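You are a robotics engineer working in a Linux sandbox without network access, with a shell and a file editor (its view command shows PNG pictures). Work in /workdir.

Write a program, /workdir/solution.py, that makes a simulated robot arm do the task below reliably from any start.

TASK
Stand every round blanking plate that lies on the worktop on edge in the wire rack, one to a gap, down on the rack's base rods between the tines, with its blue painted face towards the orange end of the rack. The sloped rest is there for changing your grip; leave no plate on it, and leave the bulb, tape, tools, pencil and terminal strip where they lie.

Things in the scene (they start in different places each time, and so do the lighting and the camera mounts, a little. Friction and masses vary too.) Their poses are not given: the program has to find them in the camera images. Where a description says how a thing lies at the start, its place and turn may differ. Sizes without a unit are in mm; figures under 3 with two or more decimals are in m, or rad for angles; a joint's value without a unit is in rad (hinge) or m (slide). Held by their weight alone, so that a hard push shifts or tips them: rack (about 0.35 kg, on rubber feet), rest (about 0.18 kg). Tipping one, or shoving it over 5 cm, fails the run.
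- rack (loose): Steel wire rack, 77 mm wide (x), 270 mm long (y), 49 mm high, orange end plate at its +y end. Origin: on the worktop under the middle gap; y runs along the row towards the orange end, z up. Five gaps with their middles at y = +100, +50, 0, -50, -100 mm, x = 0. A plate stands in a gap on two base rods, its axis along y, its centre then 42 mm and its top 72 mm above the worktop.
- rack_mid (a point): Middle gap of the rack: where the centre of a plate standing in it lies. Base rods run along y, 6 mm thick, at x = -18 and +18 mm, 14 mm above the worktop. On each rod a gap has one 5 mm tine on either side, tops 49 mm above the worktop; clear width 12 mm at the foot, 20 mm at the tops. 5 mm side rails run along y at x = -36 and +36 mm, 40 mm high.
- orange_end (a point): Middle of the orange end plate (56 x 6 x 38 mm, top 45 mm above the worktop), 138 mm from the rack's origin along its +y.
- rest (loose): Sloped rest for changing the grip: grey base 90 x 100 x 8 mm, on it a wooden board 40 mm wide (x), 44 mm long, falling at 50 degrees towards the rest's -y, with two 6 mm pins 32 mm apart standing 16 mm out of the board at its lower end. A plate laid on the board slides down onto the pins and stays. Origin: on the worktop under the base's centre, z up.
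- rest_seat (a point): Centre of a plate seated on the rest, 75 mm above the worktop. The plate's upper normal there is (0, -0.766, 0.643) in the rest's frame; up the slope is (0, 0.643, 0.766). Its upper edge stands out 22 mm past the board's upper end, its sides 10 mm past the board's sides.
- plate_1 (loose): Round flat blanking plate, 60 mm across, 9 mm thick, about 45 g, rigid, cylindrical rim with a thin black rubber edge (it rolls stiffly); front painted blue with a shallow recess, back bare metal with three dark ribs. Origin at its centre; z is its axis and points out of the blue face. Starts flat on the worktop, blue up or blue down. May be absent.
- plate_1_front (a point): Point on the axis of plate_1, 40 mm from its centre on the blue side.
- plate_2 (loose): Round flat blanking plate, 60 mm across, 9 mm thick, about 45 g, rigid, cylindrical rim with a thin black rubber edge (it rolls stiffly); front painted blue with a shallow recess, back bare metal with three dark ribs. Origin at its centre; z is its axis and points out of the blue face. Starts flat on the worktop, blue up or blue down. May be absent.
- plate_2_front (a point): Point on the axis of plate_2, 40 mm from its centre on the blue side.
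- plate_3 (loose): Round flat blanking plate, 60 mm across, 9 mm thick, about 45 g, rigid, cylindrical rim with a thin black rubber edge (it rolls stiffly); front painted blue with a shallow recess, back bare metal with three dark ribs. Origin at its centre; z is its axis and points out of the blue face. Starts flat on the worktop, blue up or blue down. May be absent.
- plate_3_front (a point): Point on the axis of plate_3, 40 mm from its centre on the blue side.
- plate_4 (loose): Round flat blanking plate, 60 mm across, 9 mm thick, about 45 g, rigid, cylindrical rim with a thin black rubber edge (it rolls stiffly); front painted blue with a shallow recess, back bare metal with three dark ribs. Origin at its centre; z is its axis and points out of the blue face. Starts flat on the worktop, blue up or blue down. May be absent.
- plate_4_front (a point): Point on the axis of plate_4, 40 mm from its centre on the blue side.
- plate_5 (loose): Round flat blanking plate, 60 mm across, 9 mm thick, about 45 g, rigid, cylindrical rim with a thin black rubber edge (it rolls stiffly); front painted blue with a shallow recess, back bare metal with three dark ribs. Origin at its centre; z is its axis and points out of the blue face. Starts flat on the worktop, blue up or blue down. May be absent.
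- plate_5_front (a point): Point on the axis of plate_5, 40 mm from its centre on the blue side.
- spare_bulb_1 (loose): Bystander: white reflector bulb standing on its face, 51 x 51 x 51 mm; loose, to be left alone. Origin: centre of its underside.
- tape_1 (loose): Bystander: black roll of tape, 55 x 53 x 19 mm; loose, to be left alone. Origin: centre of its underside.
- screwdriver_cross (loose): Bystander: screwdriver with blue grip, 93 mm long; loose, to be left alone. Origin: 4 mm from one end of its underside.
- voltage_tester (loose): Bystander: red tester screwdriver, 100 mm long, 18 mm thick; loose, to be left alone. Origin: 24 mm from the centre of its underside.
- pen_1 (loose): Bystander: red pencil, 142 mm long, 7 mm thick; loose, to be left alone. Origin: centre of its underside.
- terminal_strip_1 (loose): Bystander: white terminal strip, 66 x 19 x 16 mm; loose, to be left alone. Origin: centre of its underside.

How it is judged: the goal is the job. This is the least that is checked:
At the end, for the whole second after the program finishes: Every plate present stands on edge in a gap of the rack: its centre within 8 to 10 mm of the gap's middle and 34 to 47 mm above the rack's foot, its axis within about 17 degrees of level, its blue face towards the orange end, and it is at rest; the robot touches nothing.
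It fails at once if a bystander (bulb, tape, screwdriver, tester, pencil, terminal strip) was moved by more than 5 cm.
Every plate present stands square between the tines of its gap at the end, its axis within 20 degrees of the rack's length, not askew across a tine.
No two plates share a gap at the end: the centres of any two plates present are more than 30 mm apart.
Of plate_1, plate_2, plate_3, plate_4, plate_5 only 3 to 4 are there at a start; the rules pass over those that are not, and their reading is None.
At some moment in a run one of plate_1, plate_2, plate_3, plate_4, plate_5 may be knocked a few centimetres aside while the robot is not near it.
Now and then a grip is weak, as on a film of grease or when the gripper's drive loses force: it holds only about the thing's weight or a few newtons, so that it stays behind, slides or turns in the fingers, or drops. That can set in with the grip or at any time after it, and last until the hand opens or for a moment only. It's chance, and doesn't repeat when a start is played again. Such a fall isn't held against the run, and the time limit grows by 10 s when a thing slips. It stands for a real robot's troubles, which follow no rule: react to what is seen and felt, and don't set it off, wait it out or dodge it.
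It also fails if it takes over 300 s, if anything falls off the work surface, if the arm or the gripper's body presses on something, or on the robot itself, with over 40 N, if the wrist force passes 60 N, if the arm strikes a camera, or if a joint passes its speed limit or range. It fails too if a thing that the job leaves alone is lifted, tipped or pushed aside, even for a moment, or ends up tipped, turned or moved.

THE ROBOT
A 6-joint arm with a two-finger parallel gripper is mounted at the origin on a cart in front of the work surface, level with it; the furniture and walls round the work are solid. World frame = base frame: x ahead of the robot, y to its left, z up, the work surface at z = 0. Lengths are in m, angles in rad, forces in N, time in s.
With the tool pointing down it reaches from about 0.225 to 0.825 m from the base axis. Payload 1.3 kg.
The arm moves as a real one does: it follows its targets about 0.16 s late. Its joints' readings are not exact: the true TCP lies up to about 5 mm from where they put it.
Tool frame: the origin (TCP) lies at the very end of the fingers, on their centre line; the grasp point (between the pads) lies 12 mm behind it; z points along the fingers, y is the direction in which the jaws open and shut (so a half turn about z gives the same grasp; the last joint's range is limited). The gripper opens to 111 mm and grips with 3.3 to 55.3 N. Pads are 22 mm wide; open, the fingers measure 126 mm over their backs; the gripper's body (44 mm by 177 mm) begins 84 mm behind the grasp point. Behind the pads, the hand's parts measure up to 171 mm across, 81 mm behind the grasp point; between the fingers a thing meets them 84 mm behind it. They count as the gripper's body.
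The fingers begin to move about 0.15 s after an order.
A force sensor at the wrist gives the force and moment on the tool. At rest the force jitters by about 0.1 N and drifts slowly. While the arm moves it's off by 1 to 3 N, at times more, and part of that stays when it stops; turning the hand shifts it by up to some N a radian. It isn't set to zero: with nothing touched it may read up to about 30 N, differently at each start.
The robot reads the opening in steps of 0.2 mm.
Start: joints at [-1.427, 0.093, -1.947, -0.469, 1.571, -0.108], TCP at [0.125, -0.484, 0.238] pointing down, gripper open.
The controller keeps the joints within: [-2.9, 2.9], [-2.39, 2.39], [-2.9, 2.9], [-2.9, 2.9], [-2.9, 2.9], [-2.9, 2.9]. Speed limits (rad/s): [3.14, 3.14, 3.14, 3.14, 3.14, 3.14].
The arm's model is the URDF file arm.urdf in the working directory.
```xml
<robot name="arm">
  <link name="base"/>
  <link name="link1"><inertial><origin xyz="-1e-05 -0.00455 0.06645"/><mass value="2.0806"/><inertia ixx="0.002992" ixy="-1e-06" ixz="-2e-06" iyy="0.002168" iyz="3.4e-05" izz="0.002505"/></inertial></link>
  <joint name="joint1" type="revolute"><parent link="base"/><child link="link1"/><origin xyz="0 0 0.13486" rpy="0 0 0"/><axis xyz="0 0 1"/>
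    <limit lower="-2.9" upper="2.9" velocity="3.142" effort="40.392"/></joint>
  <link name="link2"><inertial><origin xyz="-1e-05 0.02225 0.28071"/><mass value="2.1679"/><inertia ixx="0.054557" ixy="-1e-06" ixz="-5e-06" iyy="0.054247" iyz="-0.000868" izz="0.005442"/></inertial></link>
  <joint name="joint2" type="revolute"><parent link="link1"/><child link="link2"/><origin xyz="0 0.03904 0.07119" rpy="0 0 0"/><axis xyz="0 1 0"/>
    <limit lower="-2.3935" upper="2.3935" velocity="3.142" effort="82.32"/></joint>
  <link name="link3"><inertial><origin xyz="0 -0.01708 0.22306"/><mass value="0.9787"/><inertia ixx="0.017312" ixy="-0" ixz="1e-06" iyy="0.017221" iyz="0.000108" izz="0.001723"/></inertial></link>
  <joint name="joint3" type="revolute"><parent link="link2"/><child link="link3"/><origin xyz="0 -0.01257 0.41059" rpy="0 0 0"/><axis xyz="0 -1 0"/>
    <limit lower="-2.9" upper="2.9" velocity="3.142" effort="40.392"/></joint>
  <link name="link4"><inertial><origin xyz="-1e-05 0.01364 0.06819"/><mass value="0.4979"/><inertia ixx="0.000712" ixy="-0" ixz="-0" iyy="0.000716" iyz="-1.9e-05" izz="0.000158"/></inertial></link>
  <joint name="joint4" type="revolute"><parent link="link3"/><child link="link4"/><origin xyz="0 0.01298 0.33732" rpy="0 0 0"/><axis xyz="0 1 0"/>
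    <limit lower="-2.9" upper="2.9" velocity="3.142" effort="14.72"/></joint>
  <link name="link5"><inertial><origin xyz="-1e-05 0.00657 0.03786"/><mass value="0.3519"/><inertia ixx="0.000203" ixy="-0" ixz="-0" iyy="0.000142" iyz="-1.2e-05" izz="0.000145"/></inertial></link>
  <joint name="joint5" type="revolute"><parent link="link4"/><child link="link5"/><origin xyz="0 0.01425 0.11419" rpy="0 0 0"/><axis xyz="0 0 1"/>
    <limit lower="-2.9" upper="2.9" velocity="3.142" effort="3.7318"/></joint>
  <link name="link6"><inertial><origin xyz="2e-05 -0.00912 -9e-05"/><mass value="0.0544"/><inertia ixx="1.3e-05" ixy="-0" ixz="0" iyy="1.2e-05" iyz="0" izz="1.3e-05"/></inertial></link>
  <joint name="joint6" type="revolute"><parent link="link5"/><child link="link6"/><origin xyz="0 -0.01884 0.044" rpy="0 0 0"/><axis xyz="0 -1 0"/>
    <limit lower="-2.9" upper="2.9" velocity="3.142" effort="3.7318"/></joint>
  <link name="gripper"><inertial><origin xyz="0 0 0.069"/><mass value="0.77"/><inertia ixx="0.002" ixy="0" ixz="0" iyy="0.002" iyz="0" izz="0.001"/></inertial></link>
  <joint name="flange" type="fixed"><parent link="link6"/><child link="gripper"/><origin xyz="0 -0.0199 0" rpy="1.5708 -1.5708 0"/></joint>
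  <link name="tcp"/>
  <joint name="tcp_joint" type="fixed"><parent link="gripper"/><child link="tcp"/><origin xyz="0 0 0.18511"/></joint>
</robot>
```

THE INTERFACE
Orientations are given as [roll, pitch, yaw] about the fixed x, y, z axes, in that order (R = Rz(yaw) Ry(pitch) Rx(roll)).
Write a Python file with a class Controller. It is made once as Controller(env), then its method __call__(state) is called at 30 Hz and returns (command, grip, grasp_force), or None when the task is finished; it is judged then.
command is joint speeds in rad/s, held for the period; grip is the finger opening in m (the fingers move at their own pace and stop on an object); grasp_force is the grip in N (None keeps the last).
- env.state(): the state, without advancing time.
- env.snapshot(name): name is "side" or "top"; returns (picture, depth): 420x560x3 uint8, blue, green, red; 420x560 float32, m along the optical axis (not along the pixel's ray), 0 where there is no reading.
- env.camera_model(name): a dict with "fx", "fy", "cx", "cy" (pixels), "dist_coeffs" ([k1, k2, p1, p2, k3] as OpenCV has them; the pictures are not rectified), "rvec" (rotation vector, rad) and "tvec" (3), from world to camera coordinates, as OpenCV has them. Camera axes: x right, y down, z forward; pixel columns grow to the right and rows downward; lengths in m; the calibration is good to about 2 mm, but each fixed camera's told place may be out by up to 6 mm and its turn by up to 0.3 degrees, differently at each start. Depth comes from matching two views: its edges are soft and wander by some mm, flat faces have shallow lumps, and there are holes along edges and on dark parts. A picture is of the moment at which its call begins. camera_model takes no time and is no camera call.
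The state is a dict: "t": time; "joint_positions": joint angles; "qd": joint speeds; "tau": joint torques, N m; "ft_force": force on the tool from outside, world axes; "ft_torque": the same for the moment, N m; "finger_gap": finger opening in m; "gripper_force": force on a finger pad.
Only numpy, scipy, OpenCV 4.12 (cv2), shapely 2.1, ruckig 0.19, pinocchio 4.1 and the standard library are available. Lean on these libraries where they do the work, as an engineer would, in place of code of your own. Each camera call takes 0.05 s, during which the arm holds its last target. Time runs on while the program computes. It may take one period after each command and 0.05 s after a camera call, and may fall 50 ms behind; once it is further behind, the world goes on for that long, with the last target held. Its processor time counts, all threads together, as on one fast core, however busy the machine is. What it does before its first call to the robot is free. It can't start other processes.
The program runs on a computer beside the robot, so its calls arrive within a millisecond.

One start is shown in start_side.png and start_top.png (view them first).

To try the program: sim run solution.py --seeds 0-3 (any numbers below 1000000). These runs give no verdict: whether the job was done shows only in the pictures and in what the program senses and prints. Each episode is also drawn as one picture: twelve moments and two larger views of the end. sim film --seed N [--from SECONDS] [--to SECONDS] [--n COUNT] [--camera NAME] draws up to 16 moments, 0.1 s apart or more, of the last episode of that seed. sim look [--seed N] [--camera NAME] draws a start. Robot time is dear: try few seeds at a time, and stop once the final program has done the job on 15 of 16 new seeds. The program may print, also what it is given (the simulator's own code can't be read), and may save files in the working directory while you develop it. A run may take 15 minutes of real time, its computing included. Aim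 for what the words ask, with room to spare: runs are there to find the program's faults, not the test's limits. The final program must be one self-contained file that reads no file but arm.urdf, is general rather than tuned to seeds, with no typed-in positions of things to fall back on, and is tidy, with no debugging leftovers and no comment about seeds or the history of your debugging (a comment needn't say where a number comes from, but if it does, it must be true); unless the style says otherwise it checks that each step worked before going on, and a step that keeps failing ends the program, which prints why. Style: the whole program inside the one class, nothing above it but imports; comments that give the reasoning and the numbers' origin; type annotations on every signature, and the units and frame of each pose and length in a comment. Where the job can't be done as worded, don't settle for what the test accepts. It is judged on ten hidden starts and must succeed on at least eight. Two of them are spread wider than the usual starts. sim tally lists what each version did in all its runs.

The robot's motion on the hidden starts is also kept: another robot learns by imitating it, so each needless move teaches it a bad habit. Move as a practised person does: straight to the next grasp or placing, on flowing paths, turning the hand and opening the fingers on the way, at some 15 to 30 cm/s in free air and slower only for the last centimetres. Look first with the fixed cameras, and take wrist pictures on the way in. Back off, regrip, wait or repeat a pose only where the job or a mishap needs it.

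View /workdir/start_side.png

View /workdir/start_top.png

```bash
cd /workdir; ls -la; cat arm.urdf | head -60; sim --help; nproc; python3 -V
```

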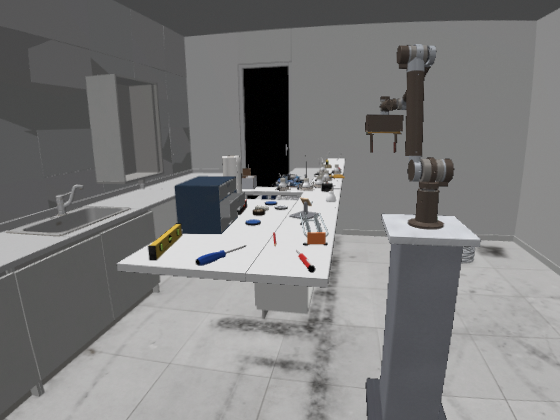

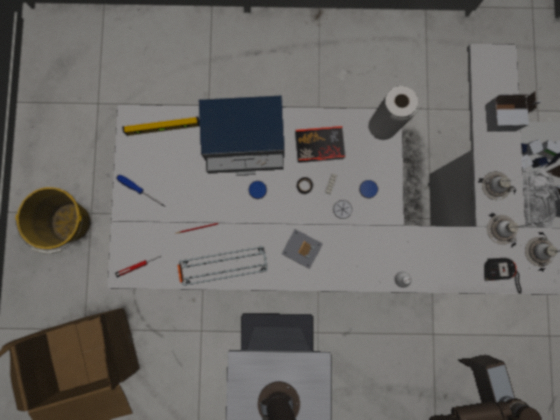

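```text
total 564
drwxr-xr-x  3 agent agent   4096 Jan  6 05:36 .
drwxr-xr-x 23 root  root    4096 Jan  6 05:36 ..
-rw-r--r--  1 agent agent   3042 Jan  1  1970 arm.urdf
drwxr-xr-x  2 agent agent   4096 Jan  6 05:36 pics
-rw-r--r--  1 agent agent 257320 Jan  1  1970 start_side.png
-rw-r--r--  1 agent agent 300443 Jan  1  1970 start_top.png
<robot name="arm">
  <link name="base"/>
  <link name="link1"><inertial><origin xyz="-1e-05 -0.00455 0.06645"/><mass value="2.0806"/><inertia ixx="0.002992" ixy="-1e-06" ixz="-2e-06" iyy="0.002168" iyz="3.4e-05" izz="0.002505"/></inertial></link>
  <joint name="joint1" type="revolute"><parent link="base"/><child link="link1"/><origin xyz="0 0 0.13486" rpy="0 0 0"/><axis xyz="0 0 1"/>
    <limit lower="-2.9" upper="2.9" velocity="3.142" effort="40.392"/></joint>
  <link name="link2"><inertial><origin xyz="-1e-05 0.02225 0.28071"/><mass value="2.1679"/><inertia ixx="0.054557" ixy="-1e-06" ixz="-5e-06" iyy="0.054247" iyz="-0.000868" izz="0.005442"/></inertial></link>
  <joint name="joint2" type="revolute"><parent link="link1"/><child link="link2"/><origin xyz="0 0.03904 0.07119" rpy="0 0 0"/><axis xyz="0 1 0"/>
    <limit lower="-2.3935" upper="2.3935" velocity="3.142" effort="82.32"/></joint>
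  <link name="link3"><inertial><origin xyz="0 -0.01708 0.22306"/><mass value="0.9787"/><inertia ixx="0.017312" ixy="-0" ixz="1e-06" iyy="0.017221" iyz="0.000108" izz="0.001723"/></inertial></link>
  <joint name="joint3" type="revolute"><parent link="link2"/><child link="link3"/><origin xyz="0 -0.01257 0.41059" rpy="0 0 0"/><axis xyz="0 -1 0"/>
    <limit lower="-2.9" upper="2.9" velocity="3.142" effort="40.392"/></joint>
  <link name="link4"><inertial><origin xyz="-1e-05 0.01364 0.06819"/><mass value="0.4979"/><inertia ixx="0.000712" ixy="-0" ixz="-0" iyy="0.000716" iyz="-1.9e-05" izz="0.000158"/></inertial></link>
  <joint name="joint4" type="revolute"><parent link="link3"/><child link="link4"/><origin xyz="0 0.01298 0.33732" rpy="0 0 0"/><axis xyz="0 1 0"/>
    <limit lower="-2.9" upper="2.9" velocity="3.142" effort="14.72"/></joint>
  <link name="link5"><inertial><origin xyz="-1e-05 0.00657 0.03786"/><mass value="0.3519"/><inertia ixx="0.000203" ixy="-0" ixz="-0" iyy="0.000142" iyz="-1.2e-05" izz="0.000145"/></inertial></link>
  <joint name="joint5" type="revolute"><parent link="link4"/><child link="link5"/><origin xyz="0 0.01425 0.11419" rpy="0 0 0"/><axis xyz="0 0 1"/>
    <limit lower="-2.9" upper="2.9" velocity="3.142" effort="3.7318"/></joint>
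  <link name="link6"><inertial><origin xyz="2e-05 -0.00912 -9e-05"/><mass value="0.0544"/><inertia ixx="1.3e-05" ixy="-0" ixz="0" iyy="1.2e-05" iyz="0" izz="1.3e-05"/></inertial></link>
  <joint name="joint6" type="revolute"><parent link="link5"/><child link="link6"/><origin xyz="0 -0.01884 0.044" rpy="0 0 0"/><axis xyz="0 -1 0"/>
    <limit lower="-2.9" upper="2.9" velocity="3.142" effort="3.7318"/></joint>
  <link name="gripper"><inertial><origin xyz="0 0 0.069"/><mass value="0.77"/><inertia ixx="0.002" ixy="0" ixz="0" iyy="0.002" iyz="0" izz="0.001"/></inertial></link>
  <joint name="flange" type="fixed"><parent link="link6"/><child link="gripper"/><origin xyz="0 -0.0199 0" rpy="1.5708 -1.5708 0"/></joint>
  <link name="tcp"/>
  <joint name="tcp_joint" type="fixed"><parent link="gripper"/><child link="tcp"/><origin xyz="0 0 0.18511"/></joint>
</robot>usage: sim [-h] {run,look,film,tally} ...

positional arguments:
  {run,look,film,tally}

options:
  -h, --help            show this help message and exit
4
Python 3.13.15
```

```bash
cd /workdir; for c in run look film tally; do sim $c --help; done; ls pics; python3 -c "import pinocchio, ruckig, cv2, shapely, scipy; print(scipy.__version__)"; python3 -c "import matplotlib; print('mpl')"; python3 -c "import mujoco"
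```

```text
usage: sim run [-h] [--seeds SEEDS] [--film] program

positional arguments:
  program

options:
  -h, --help     show this help message and exit
  --seeds SEEDS
  --film
usage: sim look [-h] [--seed SEED] [--camera CAMERA]

options:
  -h, --help       show this help message and exit
  --seed SEED
  --camera CAMERA
usage: sim film [-h] [--seed SEED] [--from START] [--to STOP] [--n N]
                [--camera CAMERA]

options:
  -h, --help       show this help message and exit
  --seed SEED
  --from START
  --to STOP
  --n N
  --camera CAMERA
usage: sim tally [-h] [program]

positional arguments:
  program

options:
  -h, --help  show this help message and exit
1.16.1
Traceback (most recent call last):
  File "<string>", line 1, in <module>
    import matplotlib; print('mpl')
    ^^^^^^^^^^^^^^^^^
ModuleNotFoundError: No module named 'matplotlib'
```

```bash
cd /workdir; mkdir -p data; cat > probe.py <<'E'
import numpy as np, pickle, os, time
class Controller:
    def __init__(self, env):
        d={'state':env.state()}
        for c in ('top','side'):
            d[c+'_cam']=env.camera_model(c)
            d[c]=[env.snapshot(c) for _ in range(4)]
        d['state2']=env.state()
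        n=len([f for f in os.listdir('data') if f.startswith('p')])
        pickle.dump(d,open(f'data/p{n}.pkl','wb'))
        if n==0: print(d['state'],d['state2'],d['top_cam'],d['side_cam'])
    def __call__(self,s): return None
E
sim run probe.py --seeds 0-7; ls data pics
```

```text
seed 0: ran (1.7 s)
  peaks (forces smoothed over 0.04 s; joint_speed as a share of its limit): {'wrist_N': 0.04, 'joint_speed': 0.0}
  printed:
    {'t': 0.0, 'joint_positions': array([-1.42715946,  0.0928273 , -1.95410597, -0.45950755,  1.56935616,
           -0.10760681]), 'qd': array([ 1.06296055e-03, -1.61698441e-03, -3.67167544e-03, -1.71947613e-03,
           -3.30488212e-03, -3.26920251e-05]), 'tau': array([ 8.67349663e-03, -1.64345931e+01,  8.00208373e+00, -1.59288240e+00,
           -1.06490217e-03,  4.14460099e-03]), 'ft_force': array([  3.34805781,   6.15477948, -10.29138191]), 'ft_torque': array([ 0.20817777, -0.0159728 ,  0.0590359 ]), 'gripper_force': 0.0, 'finger_gap': 0.11112} {'t': 0.4, 'joint_positions': array([-1.42719165,  0.09278229, -1.95410588, -0.45951295,  1.56931221,
           -0.10760139]), 'qd': array([ 0.0018864 ,  0.00106835, -0.00033635,  0.00208965,  0.00126502,
           -0.00197369]), 'tau': array([ 4.60600289e-03, -1.64595979e+01,  8.00653193e+00, -1.59187317e+00,
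           -5.33204289e-03, -8.97290325e-03]), 'ft_force': array([  3.26598905,   5.95475094, -10.16902033]), 'ft_torque': array([ 0.19038955, -0.02114036,  0.05363948]), 'gripper_force': 0.0, 'finger_gap': 0.11112} {'fx': 449.4623467055559, 'fy': 449.4623467055559, 'cx': 276.2173250585428, 'cy': 212.3883062174343, 'dist_coeffs': array([0.00132167, 0.        , 0.        , 0.        , 0.        ]), 'rvec': array([ 2.16925666, -2.16328358,  0.11962017]), 'tvec': array([0.018331  , 0.57128453, 1.35448389])} {'fx': 347.14571472708775, 'fy': 347.14571472708775, 'cx': 277.4038846879344, 'cy': 208.74050899925487, 'dist_coeffs': array([-0.08375233,  0.        ,  0.        ,  0.        ,  0.        ]), 'rvec': array([ 0.20899914, -2.32172855,  1.90338705]), 'tvec': array([0.53974127, 0.06775843, 1.31561   ])}
seed 1: ran (1.7 s)
  peaks (forces smoothed over 0.04 s; joint_speed as a share of its limit): {'wrist_N': 0.04, 'joint_speed': 0.0}
seed 2: ran (1.7 s)
  peaks (forces smoothed over 0.04 s; joint_speed as a share of its limit): {'wrist_N': 0.04, 'joint_speed': 0.0}
seed 3: ran (1.7 s)
  peaks (forces smoothed over 0.04 s; joint_speed as a share of its limit): {'wrist_N': 0.04, 'joint_speed': 0.0}
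seed 4: ran (1.7 s)
  peaks (forces smoothed over 0.04 s; joint_speed as a share of its limit): {'wrist_N': 0.04, 'joint_speed': 0.0}
seed 5: ran (1.7 s)
  peaks (forces smoothed over 0.04 s; joint_speed as a share of its limit): {'wrist_N': 0.04, 'joint_speed': 0.0}
seed 6: ran (1.7 s)
  peaks (forces smoothed over 0.04 s; joint_speed as a share of its limit): {'wrist_N': 0.04, 'joint_speed': 0.0}
seed 7: ran (1.7 s)
  peaks (forces smoothed over 0.04 s; joint_speed as a share of its limit): {'wrist_N': 0.04, 'joint_speed': 0.0}
8 run
data:
p0.pkl
p1.pkl
p2.pkl
p3.pkl
p4.pkl
p5.pkl
p6.pkl
p7.pkl

pics:
```

```bash
cd /workdir; cat > v.py <<'E'
import pickle,numpy as np,cv2
ims=[]
for i in range(8):
    d=pickle.load(open(f'data/p{i}.pkl','rb'))
    im=np.mean([a for a,b in d['top']],0).astype(np.uint8)
    ims.append(cv2.resize(im[80:320,100:460],None,fx=2.5,fy=2.5,interpolation=cv2.INTER_CUBIC))
    for c in('top','side'):
        m=d[c+'_cam'];R=cv2.Rodrigues(m['rvec'])[0];print(i,c,(-R.T@m['tvec']).round(3),R[2].round(3),round(m['fx']))
cv2.imwrite('pics/a.png',np.vstack([np.hstack(ims[0:2]),np.hstack(ims[2:4])]))
cv2.imwrite('pics/b.png',np.vstack([np.hstack(ims[4:6]),np.hstack(ims[6:8])]))
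E
python3 v.py; sim look --seed 1 --camera foo
```

View /workdir/pics/a.png

View /workdir/pics/b.png

```text
0 top [0.421 0.022 1.408] [ 0.108 -0.001 -0.994] 449
0 side [0.283 1.356 0.33 ] [ 0.189 -0.962 -0.195] 347
1 top [0.422 0.003 1.428] [ 0.092  0.002 -0.996] 449
1 side [0.282 1.353 0.345] [ 0.199 -0.957 -0.209] 347
2 top [0.421 0.011 1.404] [ 0.085 -0.006 -0.996] 449
2 side [0.3   1.361 0.354] [ 0.172 -0.961 -0.215] 347
3 top [0.407 0.004 1.433] [ 0.105  0.003 -0.994] 449
3 side [0.305 1.356 0.349] [ 0.192 -0.96  -0.205] 347
4 top [ 0.404 -0.008  1.429] [ 0.103  0.004 -0.995] 449
4 side [0.285 1.35  0.356] [ 0.191 -0.957 -0.219] 347
5 top [0.423 0.01  1.4  ] [ 0.112 -0.007 -0.994] 449
5 side [0.29  1.362 0.355] [ 0.196 -0.96  -0.201] 347
6 top [0.421 0.021 1.4  ] [ 0.09  -0.028 -0.996] 449
6 side [0.284 1.336 0.324] [ 0.194 -0.962 -0.19 ] 347
7 top [0.396 0.01  1.432] [ 0.118 -0.004 -0.993] 449
7 side [0.312 1.351 0.338] [ 0.174 -0.962 -0.209] 347
refused: cameras: side, top
```

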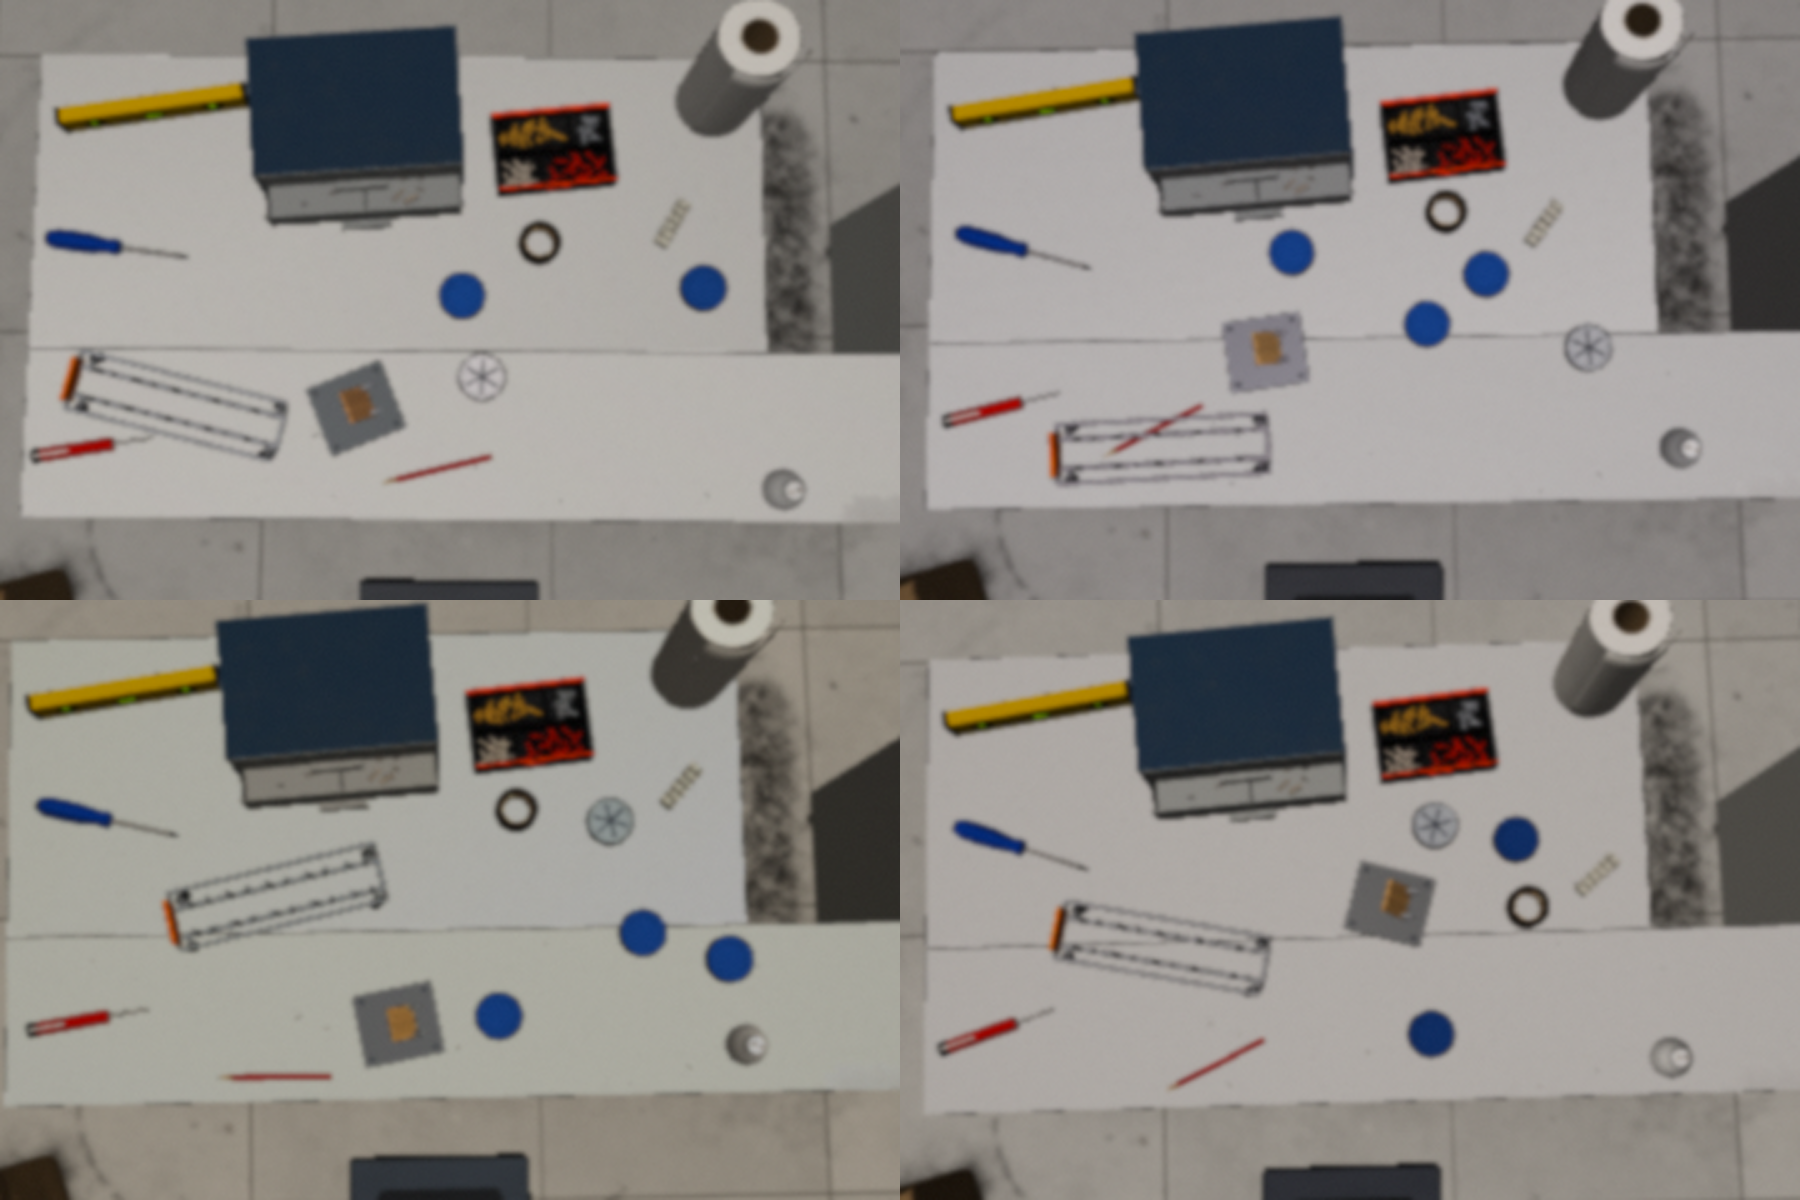

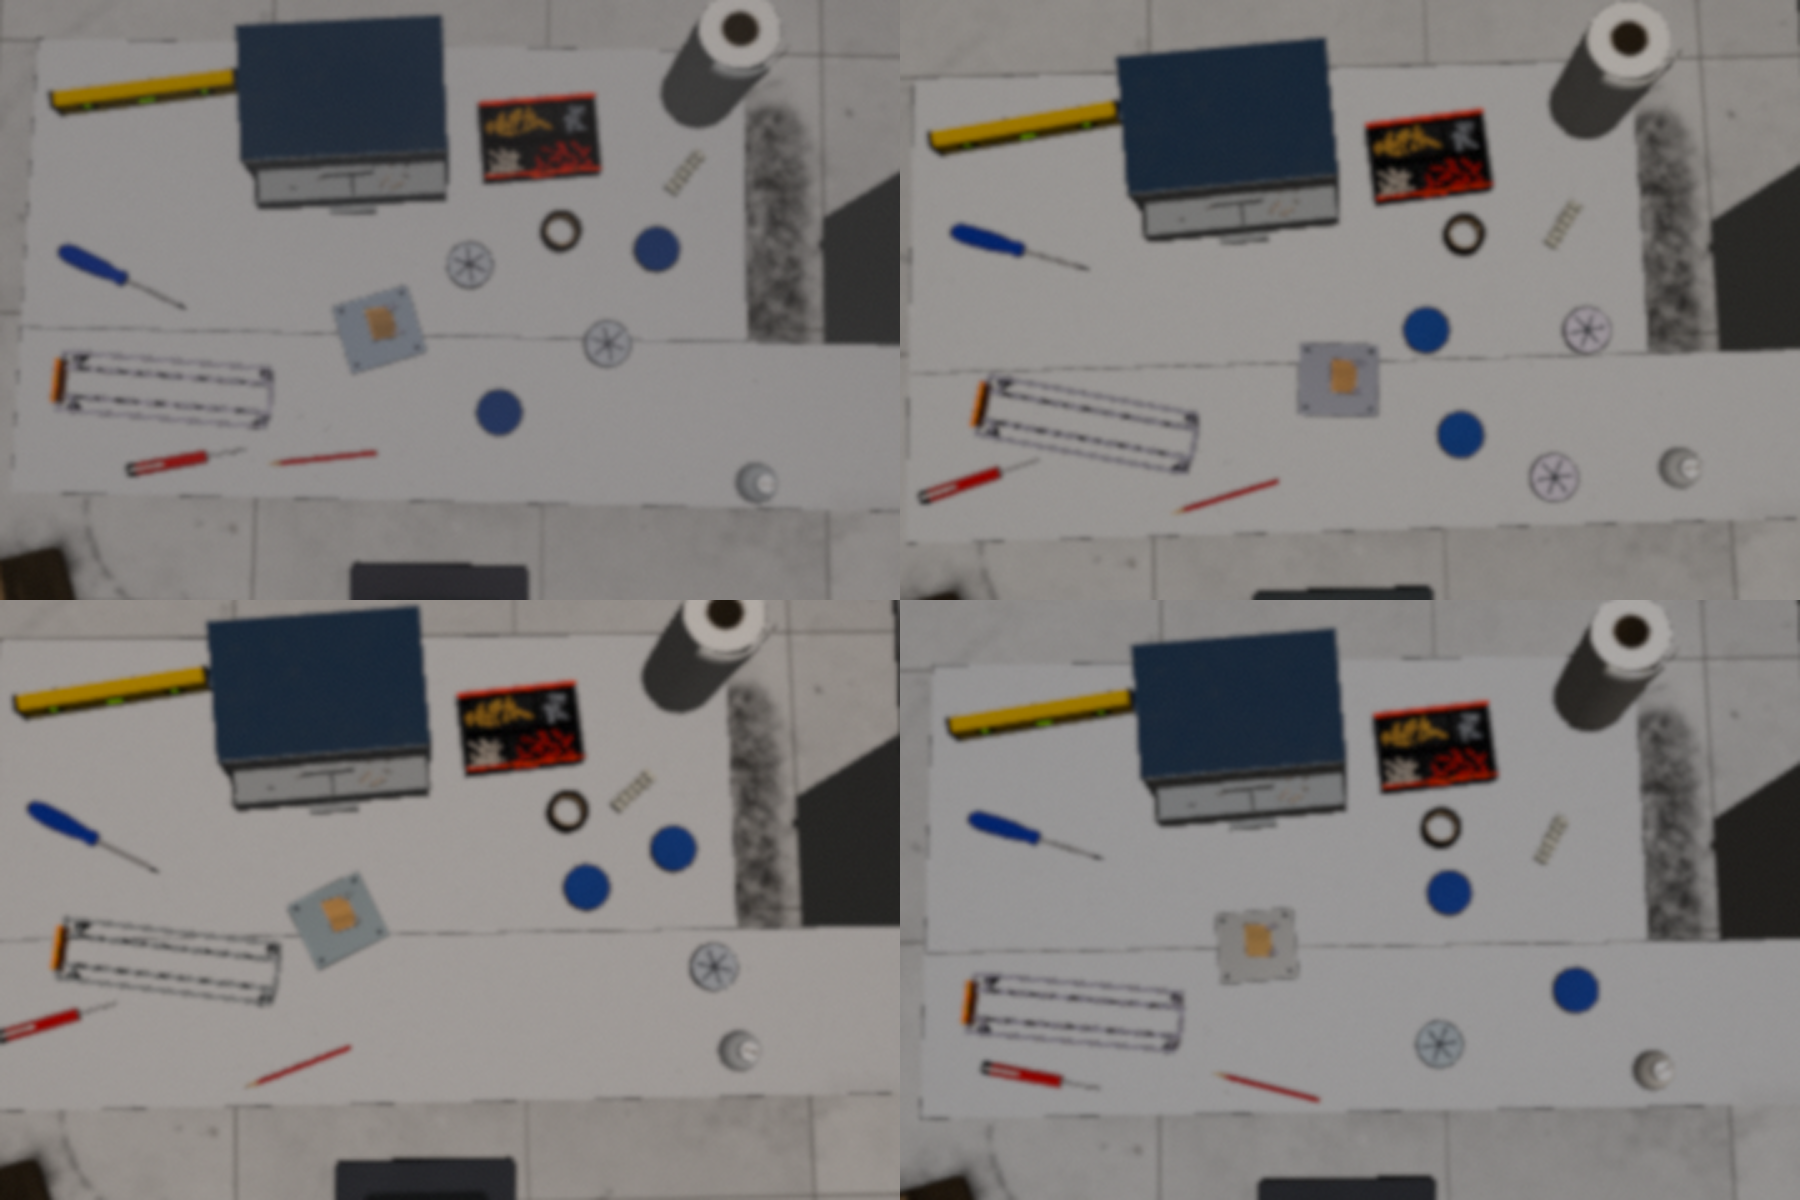

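```bash
cd /workdir; cat > lib.py <<'E'
import pickle,numpy as np,cv2
def load(i): return pickle.load(open(f'data/p{i}.pkl','rb'))
def cam(m):
    K=np.array([[m['fx'],0,m['cx']],[0,m['fy'],m['cy']],[0,0,1.]]);R=cv2.Rodrigues(m['rvec'])[0]
    return K,R,m['tvec'],m['dist_coeffs']
def cloud(m,dep):
    K,R,t,D=cam(m)
    u,v=np.meshgrid(np.arange(560.),np.arange(420.))
    n=cv2.undistortPoints(np.stack([u,v],-1).reshape(-1,1,2),K,D).reshape(420,560,2)
    P=np.dstack([n*dep[...,None],dep]);return (P-t)@R
def proj(m,P):
    K,R,t,D=cam(m);return cv2.projectPoints(np.asarray(P,float).reshape(-1,3),m['rvec'],t,K,D)[0].reshape(-1,2)
def ortho(m,im,z,x0,x1,y0,y1,res):
    X,Y=np.meshgrid(np.arange(x1,x0,-res),np.arange(y1,y0,-res),indexing='ij')
    p=proj(m,np.stack([X,Y,0*X+z],-1)).reshape(*X.shape,2).astype(np.float32)
    return cv2.remap(im,p[...,0],p[...,1],cv2.INTER_CUBIC)
E
cat > v.py <<'E'
from lib import *
d=load(0)
im=np.mean([a for a,b in d['top']],0).astype(np.uint8)
D=np.array([b for a,b in d['top']]);print('noise img',np.std([a for a,b in d['top']],0).mean(),'dep',np.median(D.std(0)))
rows=[]
for dep in (D[0],np.where((D>0).all(0),D.mean(0),0)):
    z=cloud(d['top_cam'],dep)[...,2]
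    c=cv2.applyColorMap(np.clip((z+.02)/.1*255,0,255).astype(np.uint8),cv2.COLORMAP_TURBO);c[dep==0]=0
    rows.append(cv2.resize(c[130:300,100:450],None,fx=4,fy=4,interpolation=cv2.INTER_NEAREST))
cv2.imwrite('pics/a.png',np.vstack(rows))
s=np.mean([a for a,b in d['side']],0).astype(np.uint8)
cv2.imwrite('pics/b.png',np.vstack([cv2.resize(s[170:280,200:375],None,fx=8,fy=8,interpolation=cv2.INTER_CUBIC),cv2.resize(im[200:280,115:315],None,fx=7,fy=7,interpolation=cv2.INTER_CUBIC)]))
for i in range(8):
    d=load(i)
    for c in ('top','side'):
        dep=d[c][0][1];P=cloud(d[c+'_cam'],dep)
        k=(dep>0)&(P[...,0]>.3)&(P[...,0]<.62)&(abs(P[...,1])<.4)&(abs(P[...,2])<.025)
        p=P[k]
        for _ in range(4):
            A=np.c_[p[:,0]-.45,p[:,1],np.ones(len(p))];w=np.linalg.lstsq(A,p[:,2],rcond=None)[0];r=p[:,2]-A@w;p=p[abs(r)<2.5*r.std()]
        print(i,c,w.round(4),r.std().round(4))
E
python3 v.py
```

View /workdir/pics/a.png

View /workdir/pics/b.png

```text
noise img 0.9094479129945165 dep 0.0046440954
0 top [-0.0013  0.0042  0.005 ] 0.0038
0 side [-0.0044 -0.001  -0.0057] 0.0022
1 top [-0.0019 -0.0007 -0.0004] 0.004
1 side [ 0.0043 -0.0089  0.0079] 0.0027
2 top [0.0016 0.0049 0.0001] 0.004
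2 side [ 0.0001 -0.0032  0.0012] 0.0023
3 top [0.012  0.0033 0.0055] 0.0038
3 side [ 0.0122  0.0008 -0.0073] 0.0028
4 top [ 0.0029 -0.0005  0.0001] 0.0039
4 side [ 0.0111 -0.0015  0.0047] 0.0032
5 top [-0.0021  0.0008 -0.0054] 0.004
5 side [-0.0035 -0.0033 -0.0011] 0.0029
6 top [ 0.0065  0.0014 -0.0061] 0.0039
6 side [ 0.0034  0.0004 -0.0001] 0.0022
7 top [0.0024 0.0027 0.0016] 0.0041
7 side [ 0.0085 -0.0005 -0.0029] 0.003
```

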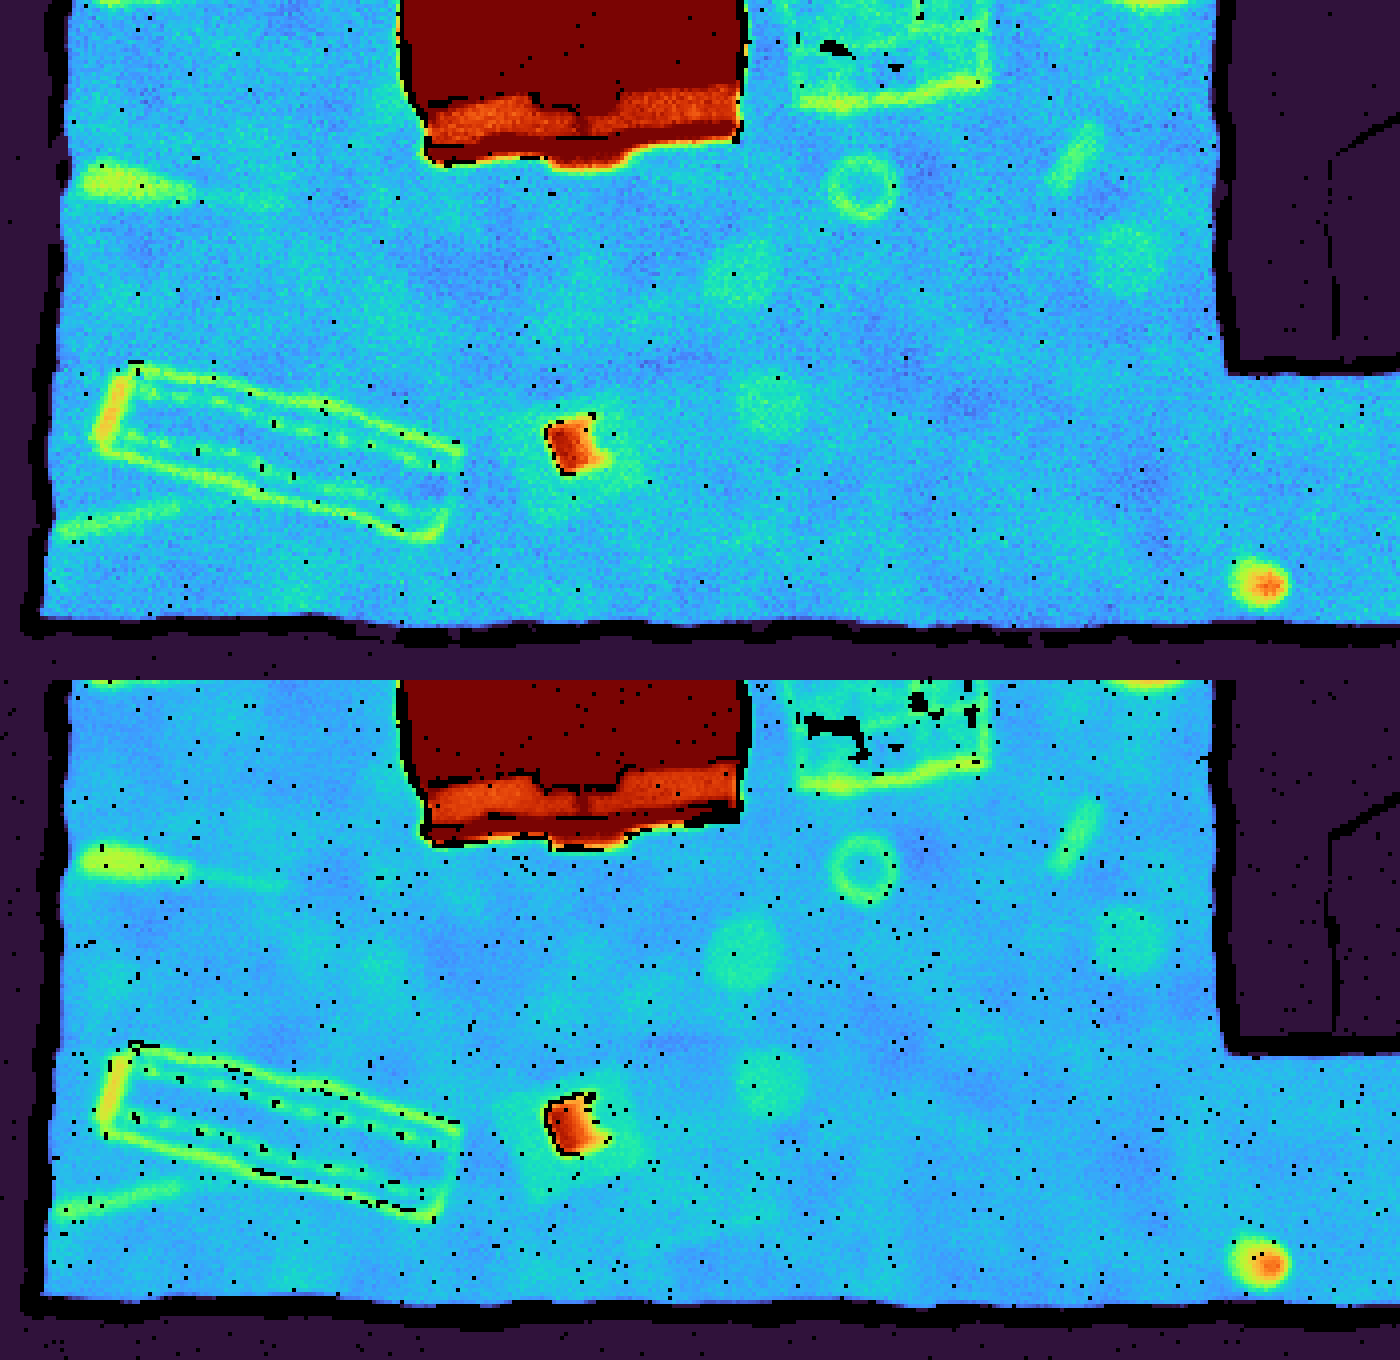

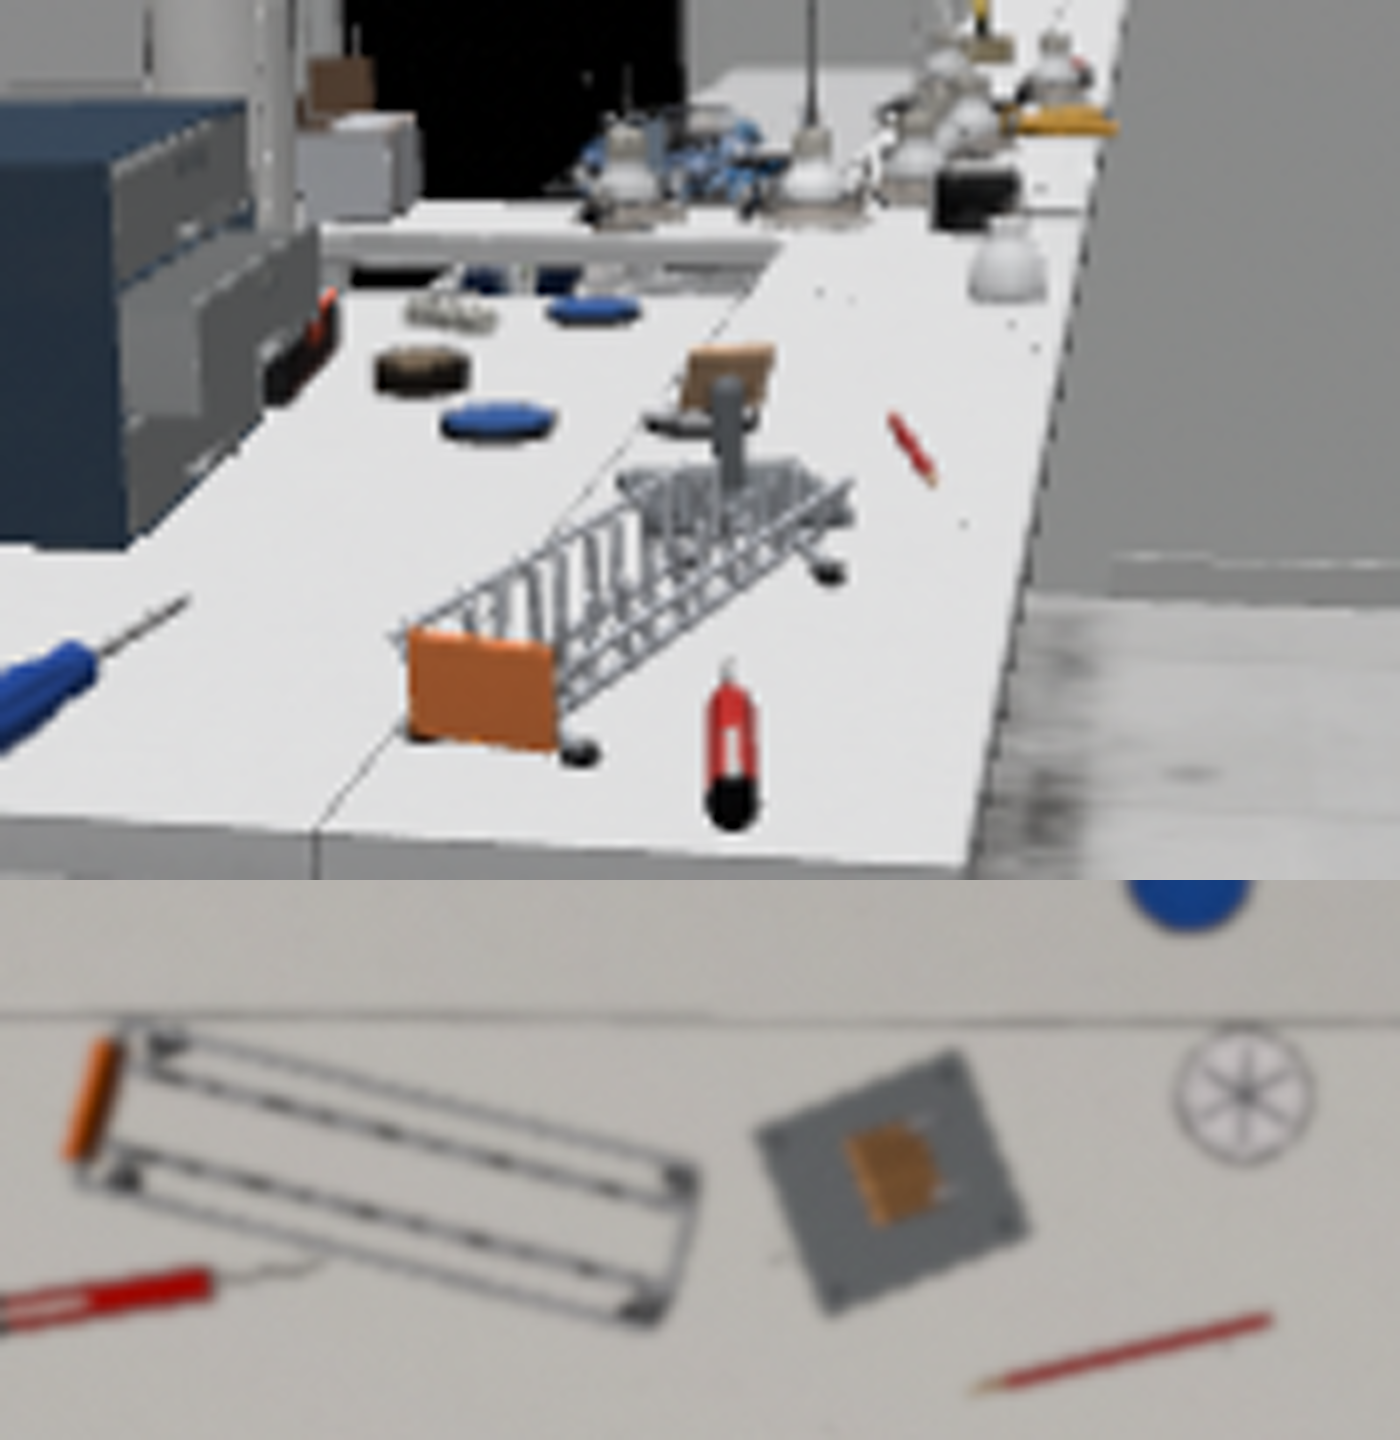

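```bash
cd /workdir; cat > v.py <<'E'
from lib import *
import pinocchio as pin
np.set_printoptions(precision=4,suppress=True)
m=pin.buildModelFromUrdf('arm.urdf');D=m.createData();f=m.getFrameId('tcp')
for i in range(8):
    d=load(i);q=d['state']['joint_positions'];pin.framesForwardKinematics(m,D,q);print(q,D.oMf[f].translation)
print(D.oMf[f].rotation)
for j in range(1,7):print(D.oMi[j].translation)
d=load(0)
im=np.mean([a for a,b in d['top']],0).astype(np.uint8)
s=np.mean([a for a,b in d['side']],0).astype(np.uint8)
cv2.imwrite('pics/b.png',np.hstack([cv2.resize(s[80:180,340:440],None,fx=7,fy=7,interpolation=cv2.INTER_CUBIC),cv2.resize(im[320:420,440:560],None,fx=7,fy=7,interpolation=cv2.INTER_CUBIC)]))
E
python3 v.py
```

View /workdir/pics/b.png

```text
[-1.4272  0.0928 -1.9541 -0.4595  1.5694 -0.1076] [ 0.1233 -0.4796  0.2338]
[-1.4272  0.0928 -1.9541 -0.4595  1.5694 -0.1076] [ 0.1233 -0.4796  0.2338]
[-1.4272  0.0928 -1.9541 -0.4595  1.5694 -0.1076] [ 0.1233 -0.4796  0.2338]
[-1.4272  0.0928 -1.9541 -0.4595  1.5694 -0.1076] [ 0.1233 -0.4796  0.2338]
[-1.4272  0.0928 -1.9541 -0.4595  1.5694 -0.1076] [ 0.1233 -0.4796  0.2338]
[-1.4272  0.0928 -1.9541 -0.4595  1.5694 -0.1076] [ 0.1233 -0.4796  0.2338]
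[-1.4272  0.0928 -1.9541 -0.4595  1.5694 -0.1076] [ 0.1233 -0.4796  0.2338]
[-1.4272  0.0928 -1.9541 -0.4595  1.5694 -0.1076] [ 0.1233 -0.4796  0.2338]
[[ 0.2486 -0.9686 -0.0038]
 [-0.9685 -0.2486  0.0163]
 [-0.0167 -0.0004 -0.9999]]
[0.     0.     0.1349]
[0.0386 0.0056 0.2061]
[ 0.0316 -0.0339  0.6149]
[ 0.0874 -0.3287  0.4603]
[ 0.1179 -0.4397  0.4584]
[ 0.1241 -0.4829  0.4388]
```

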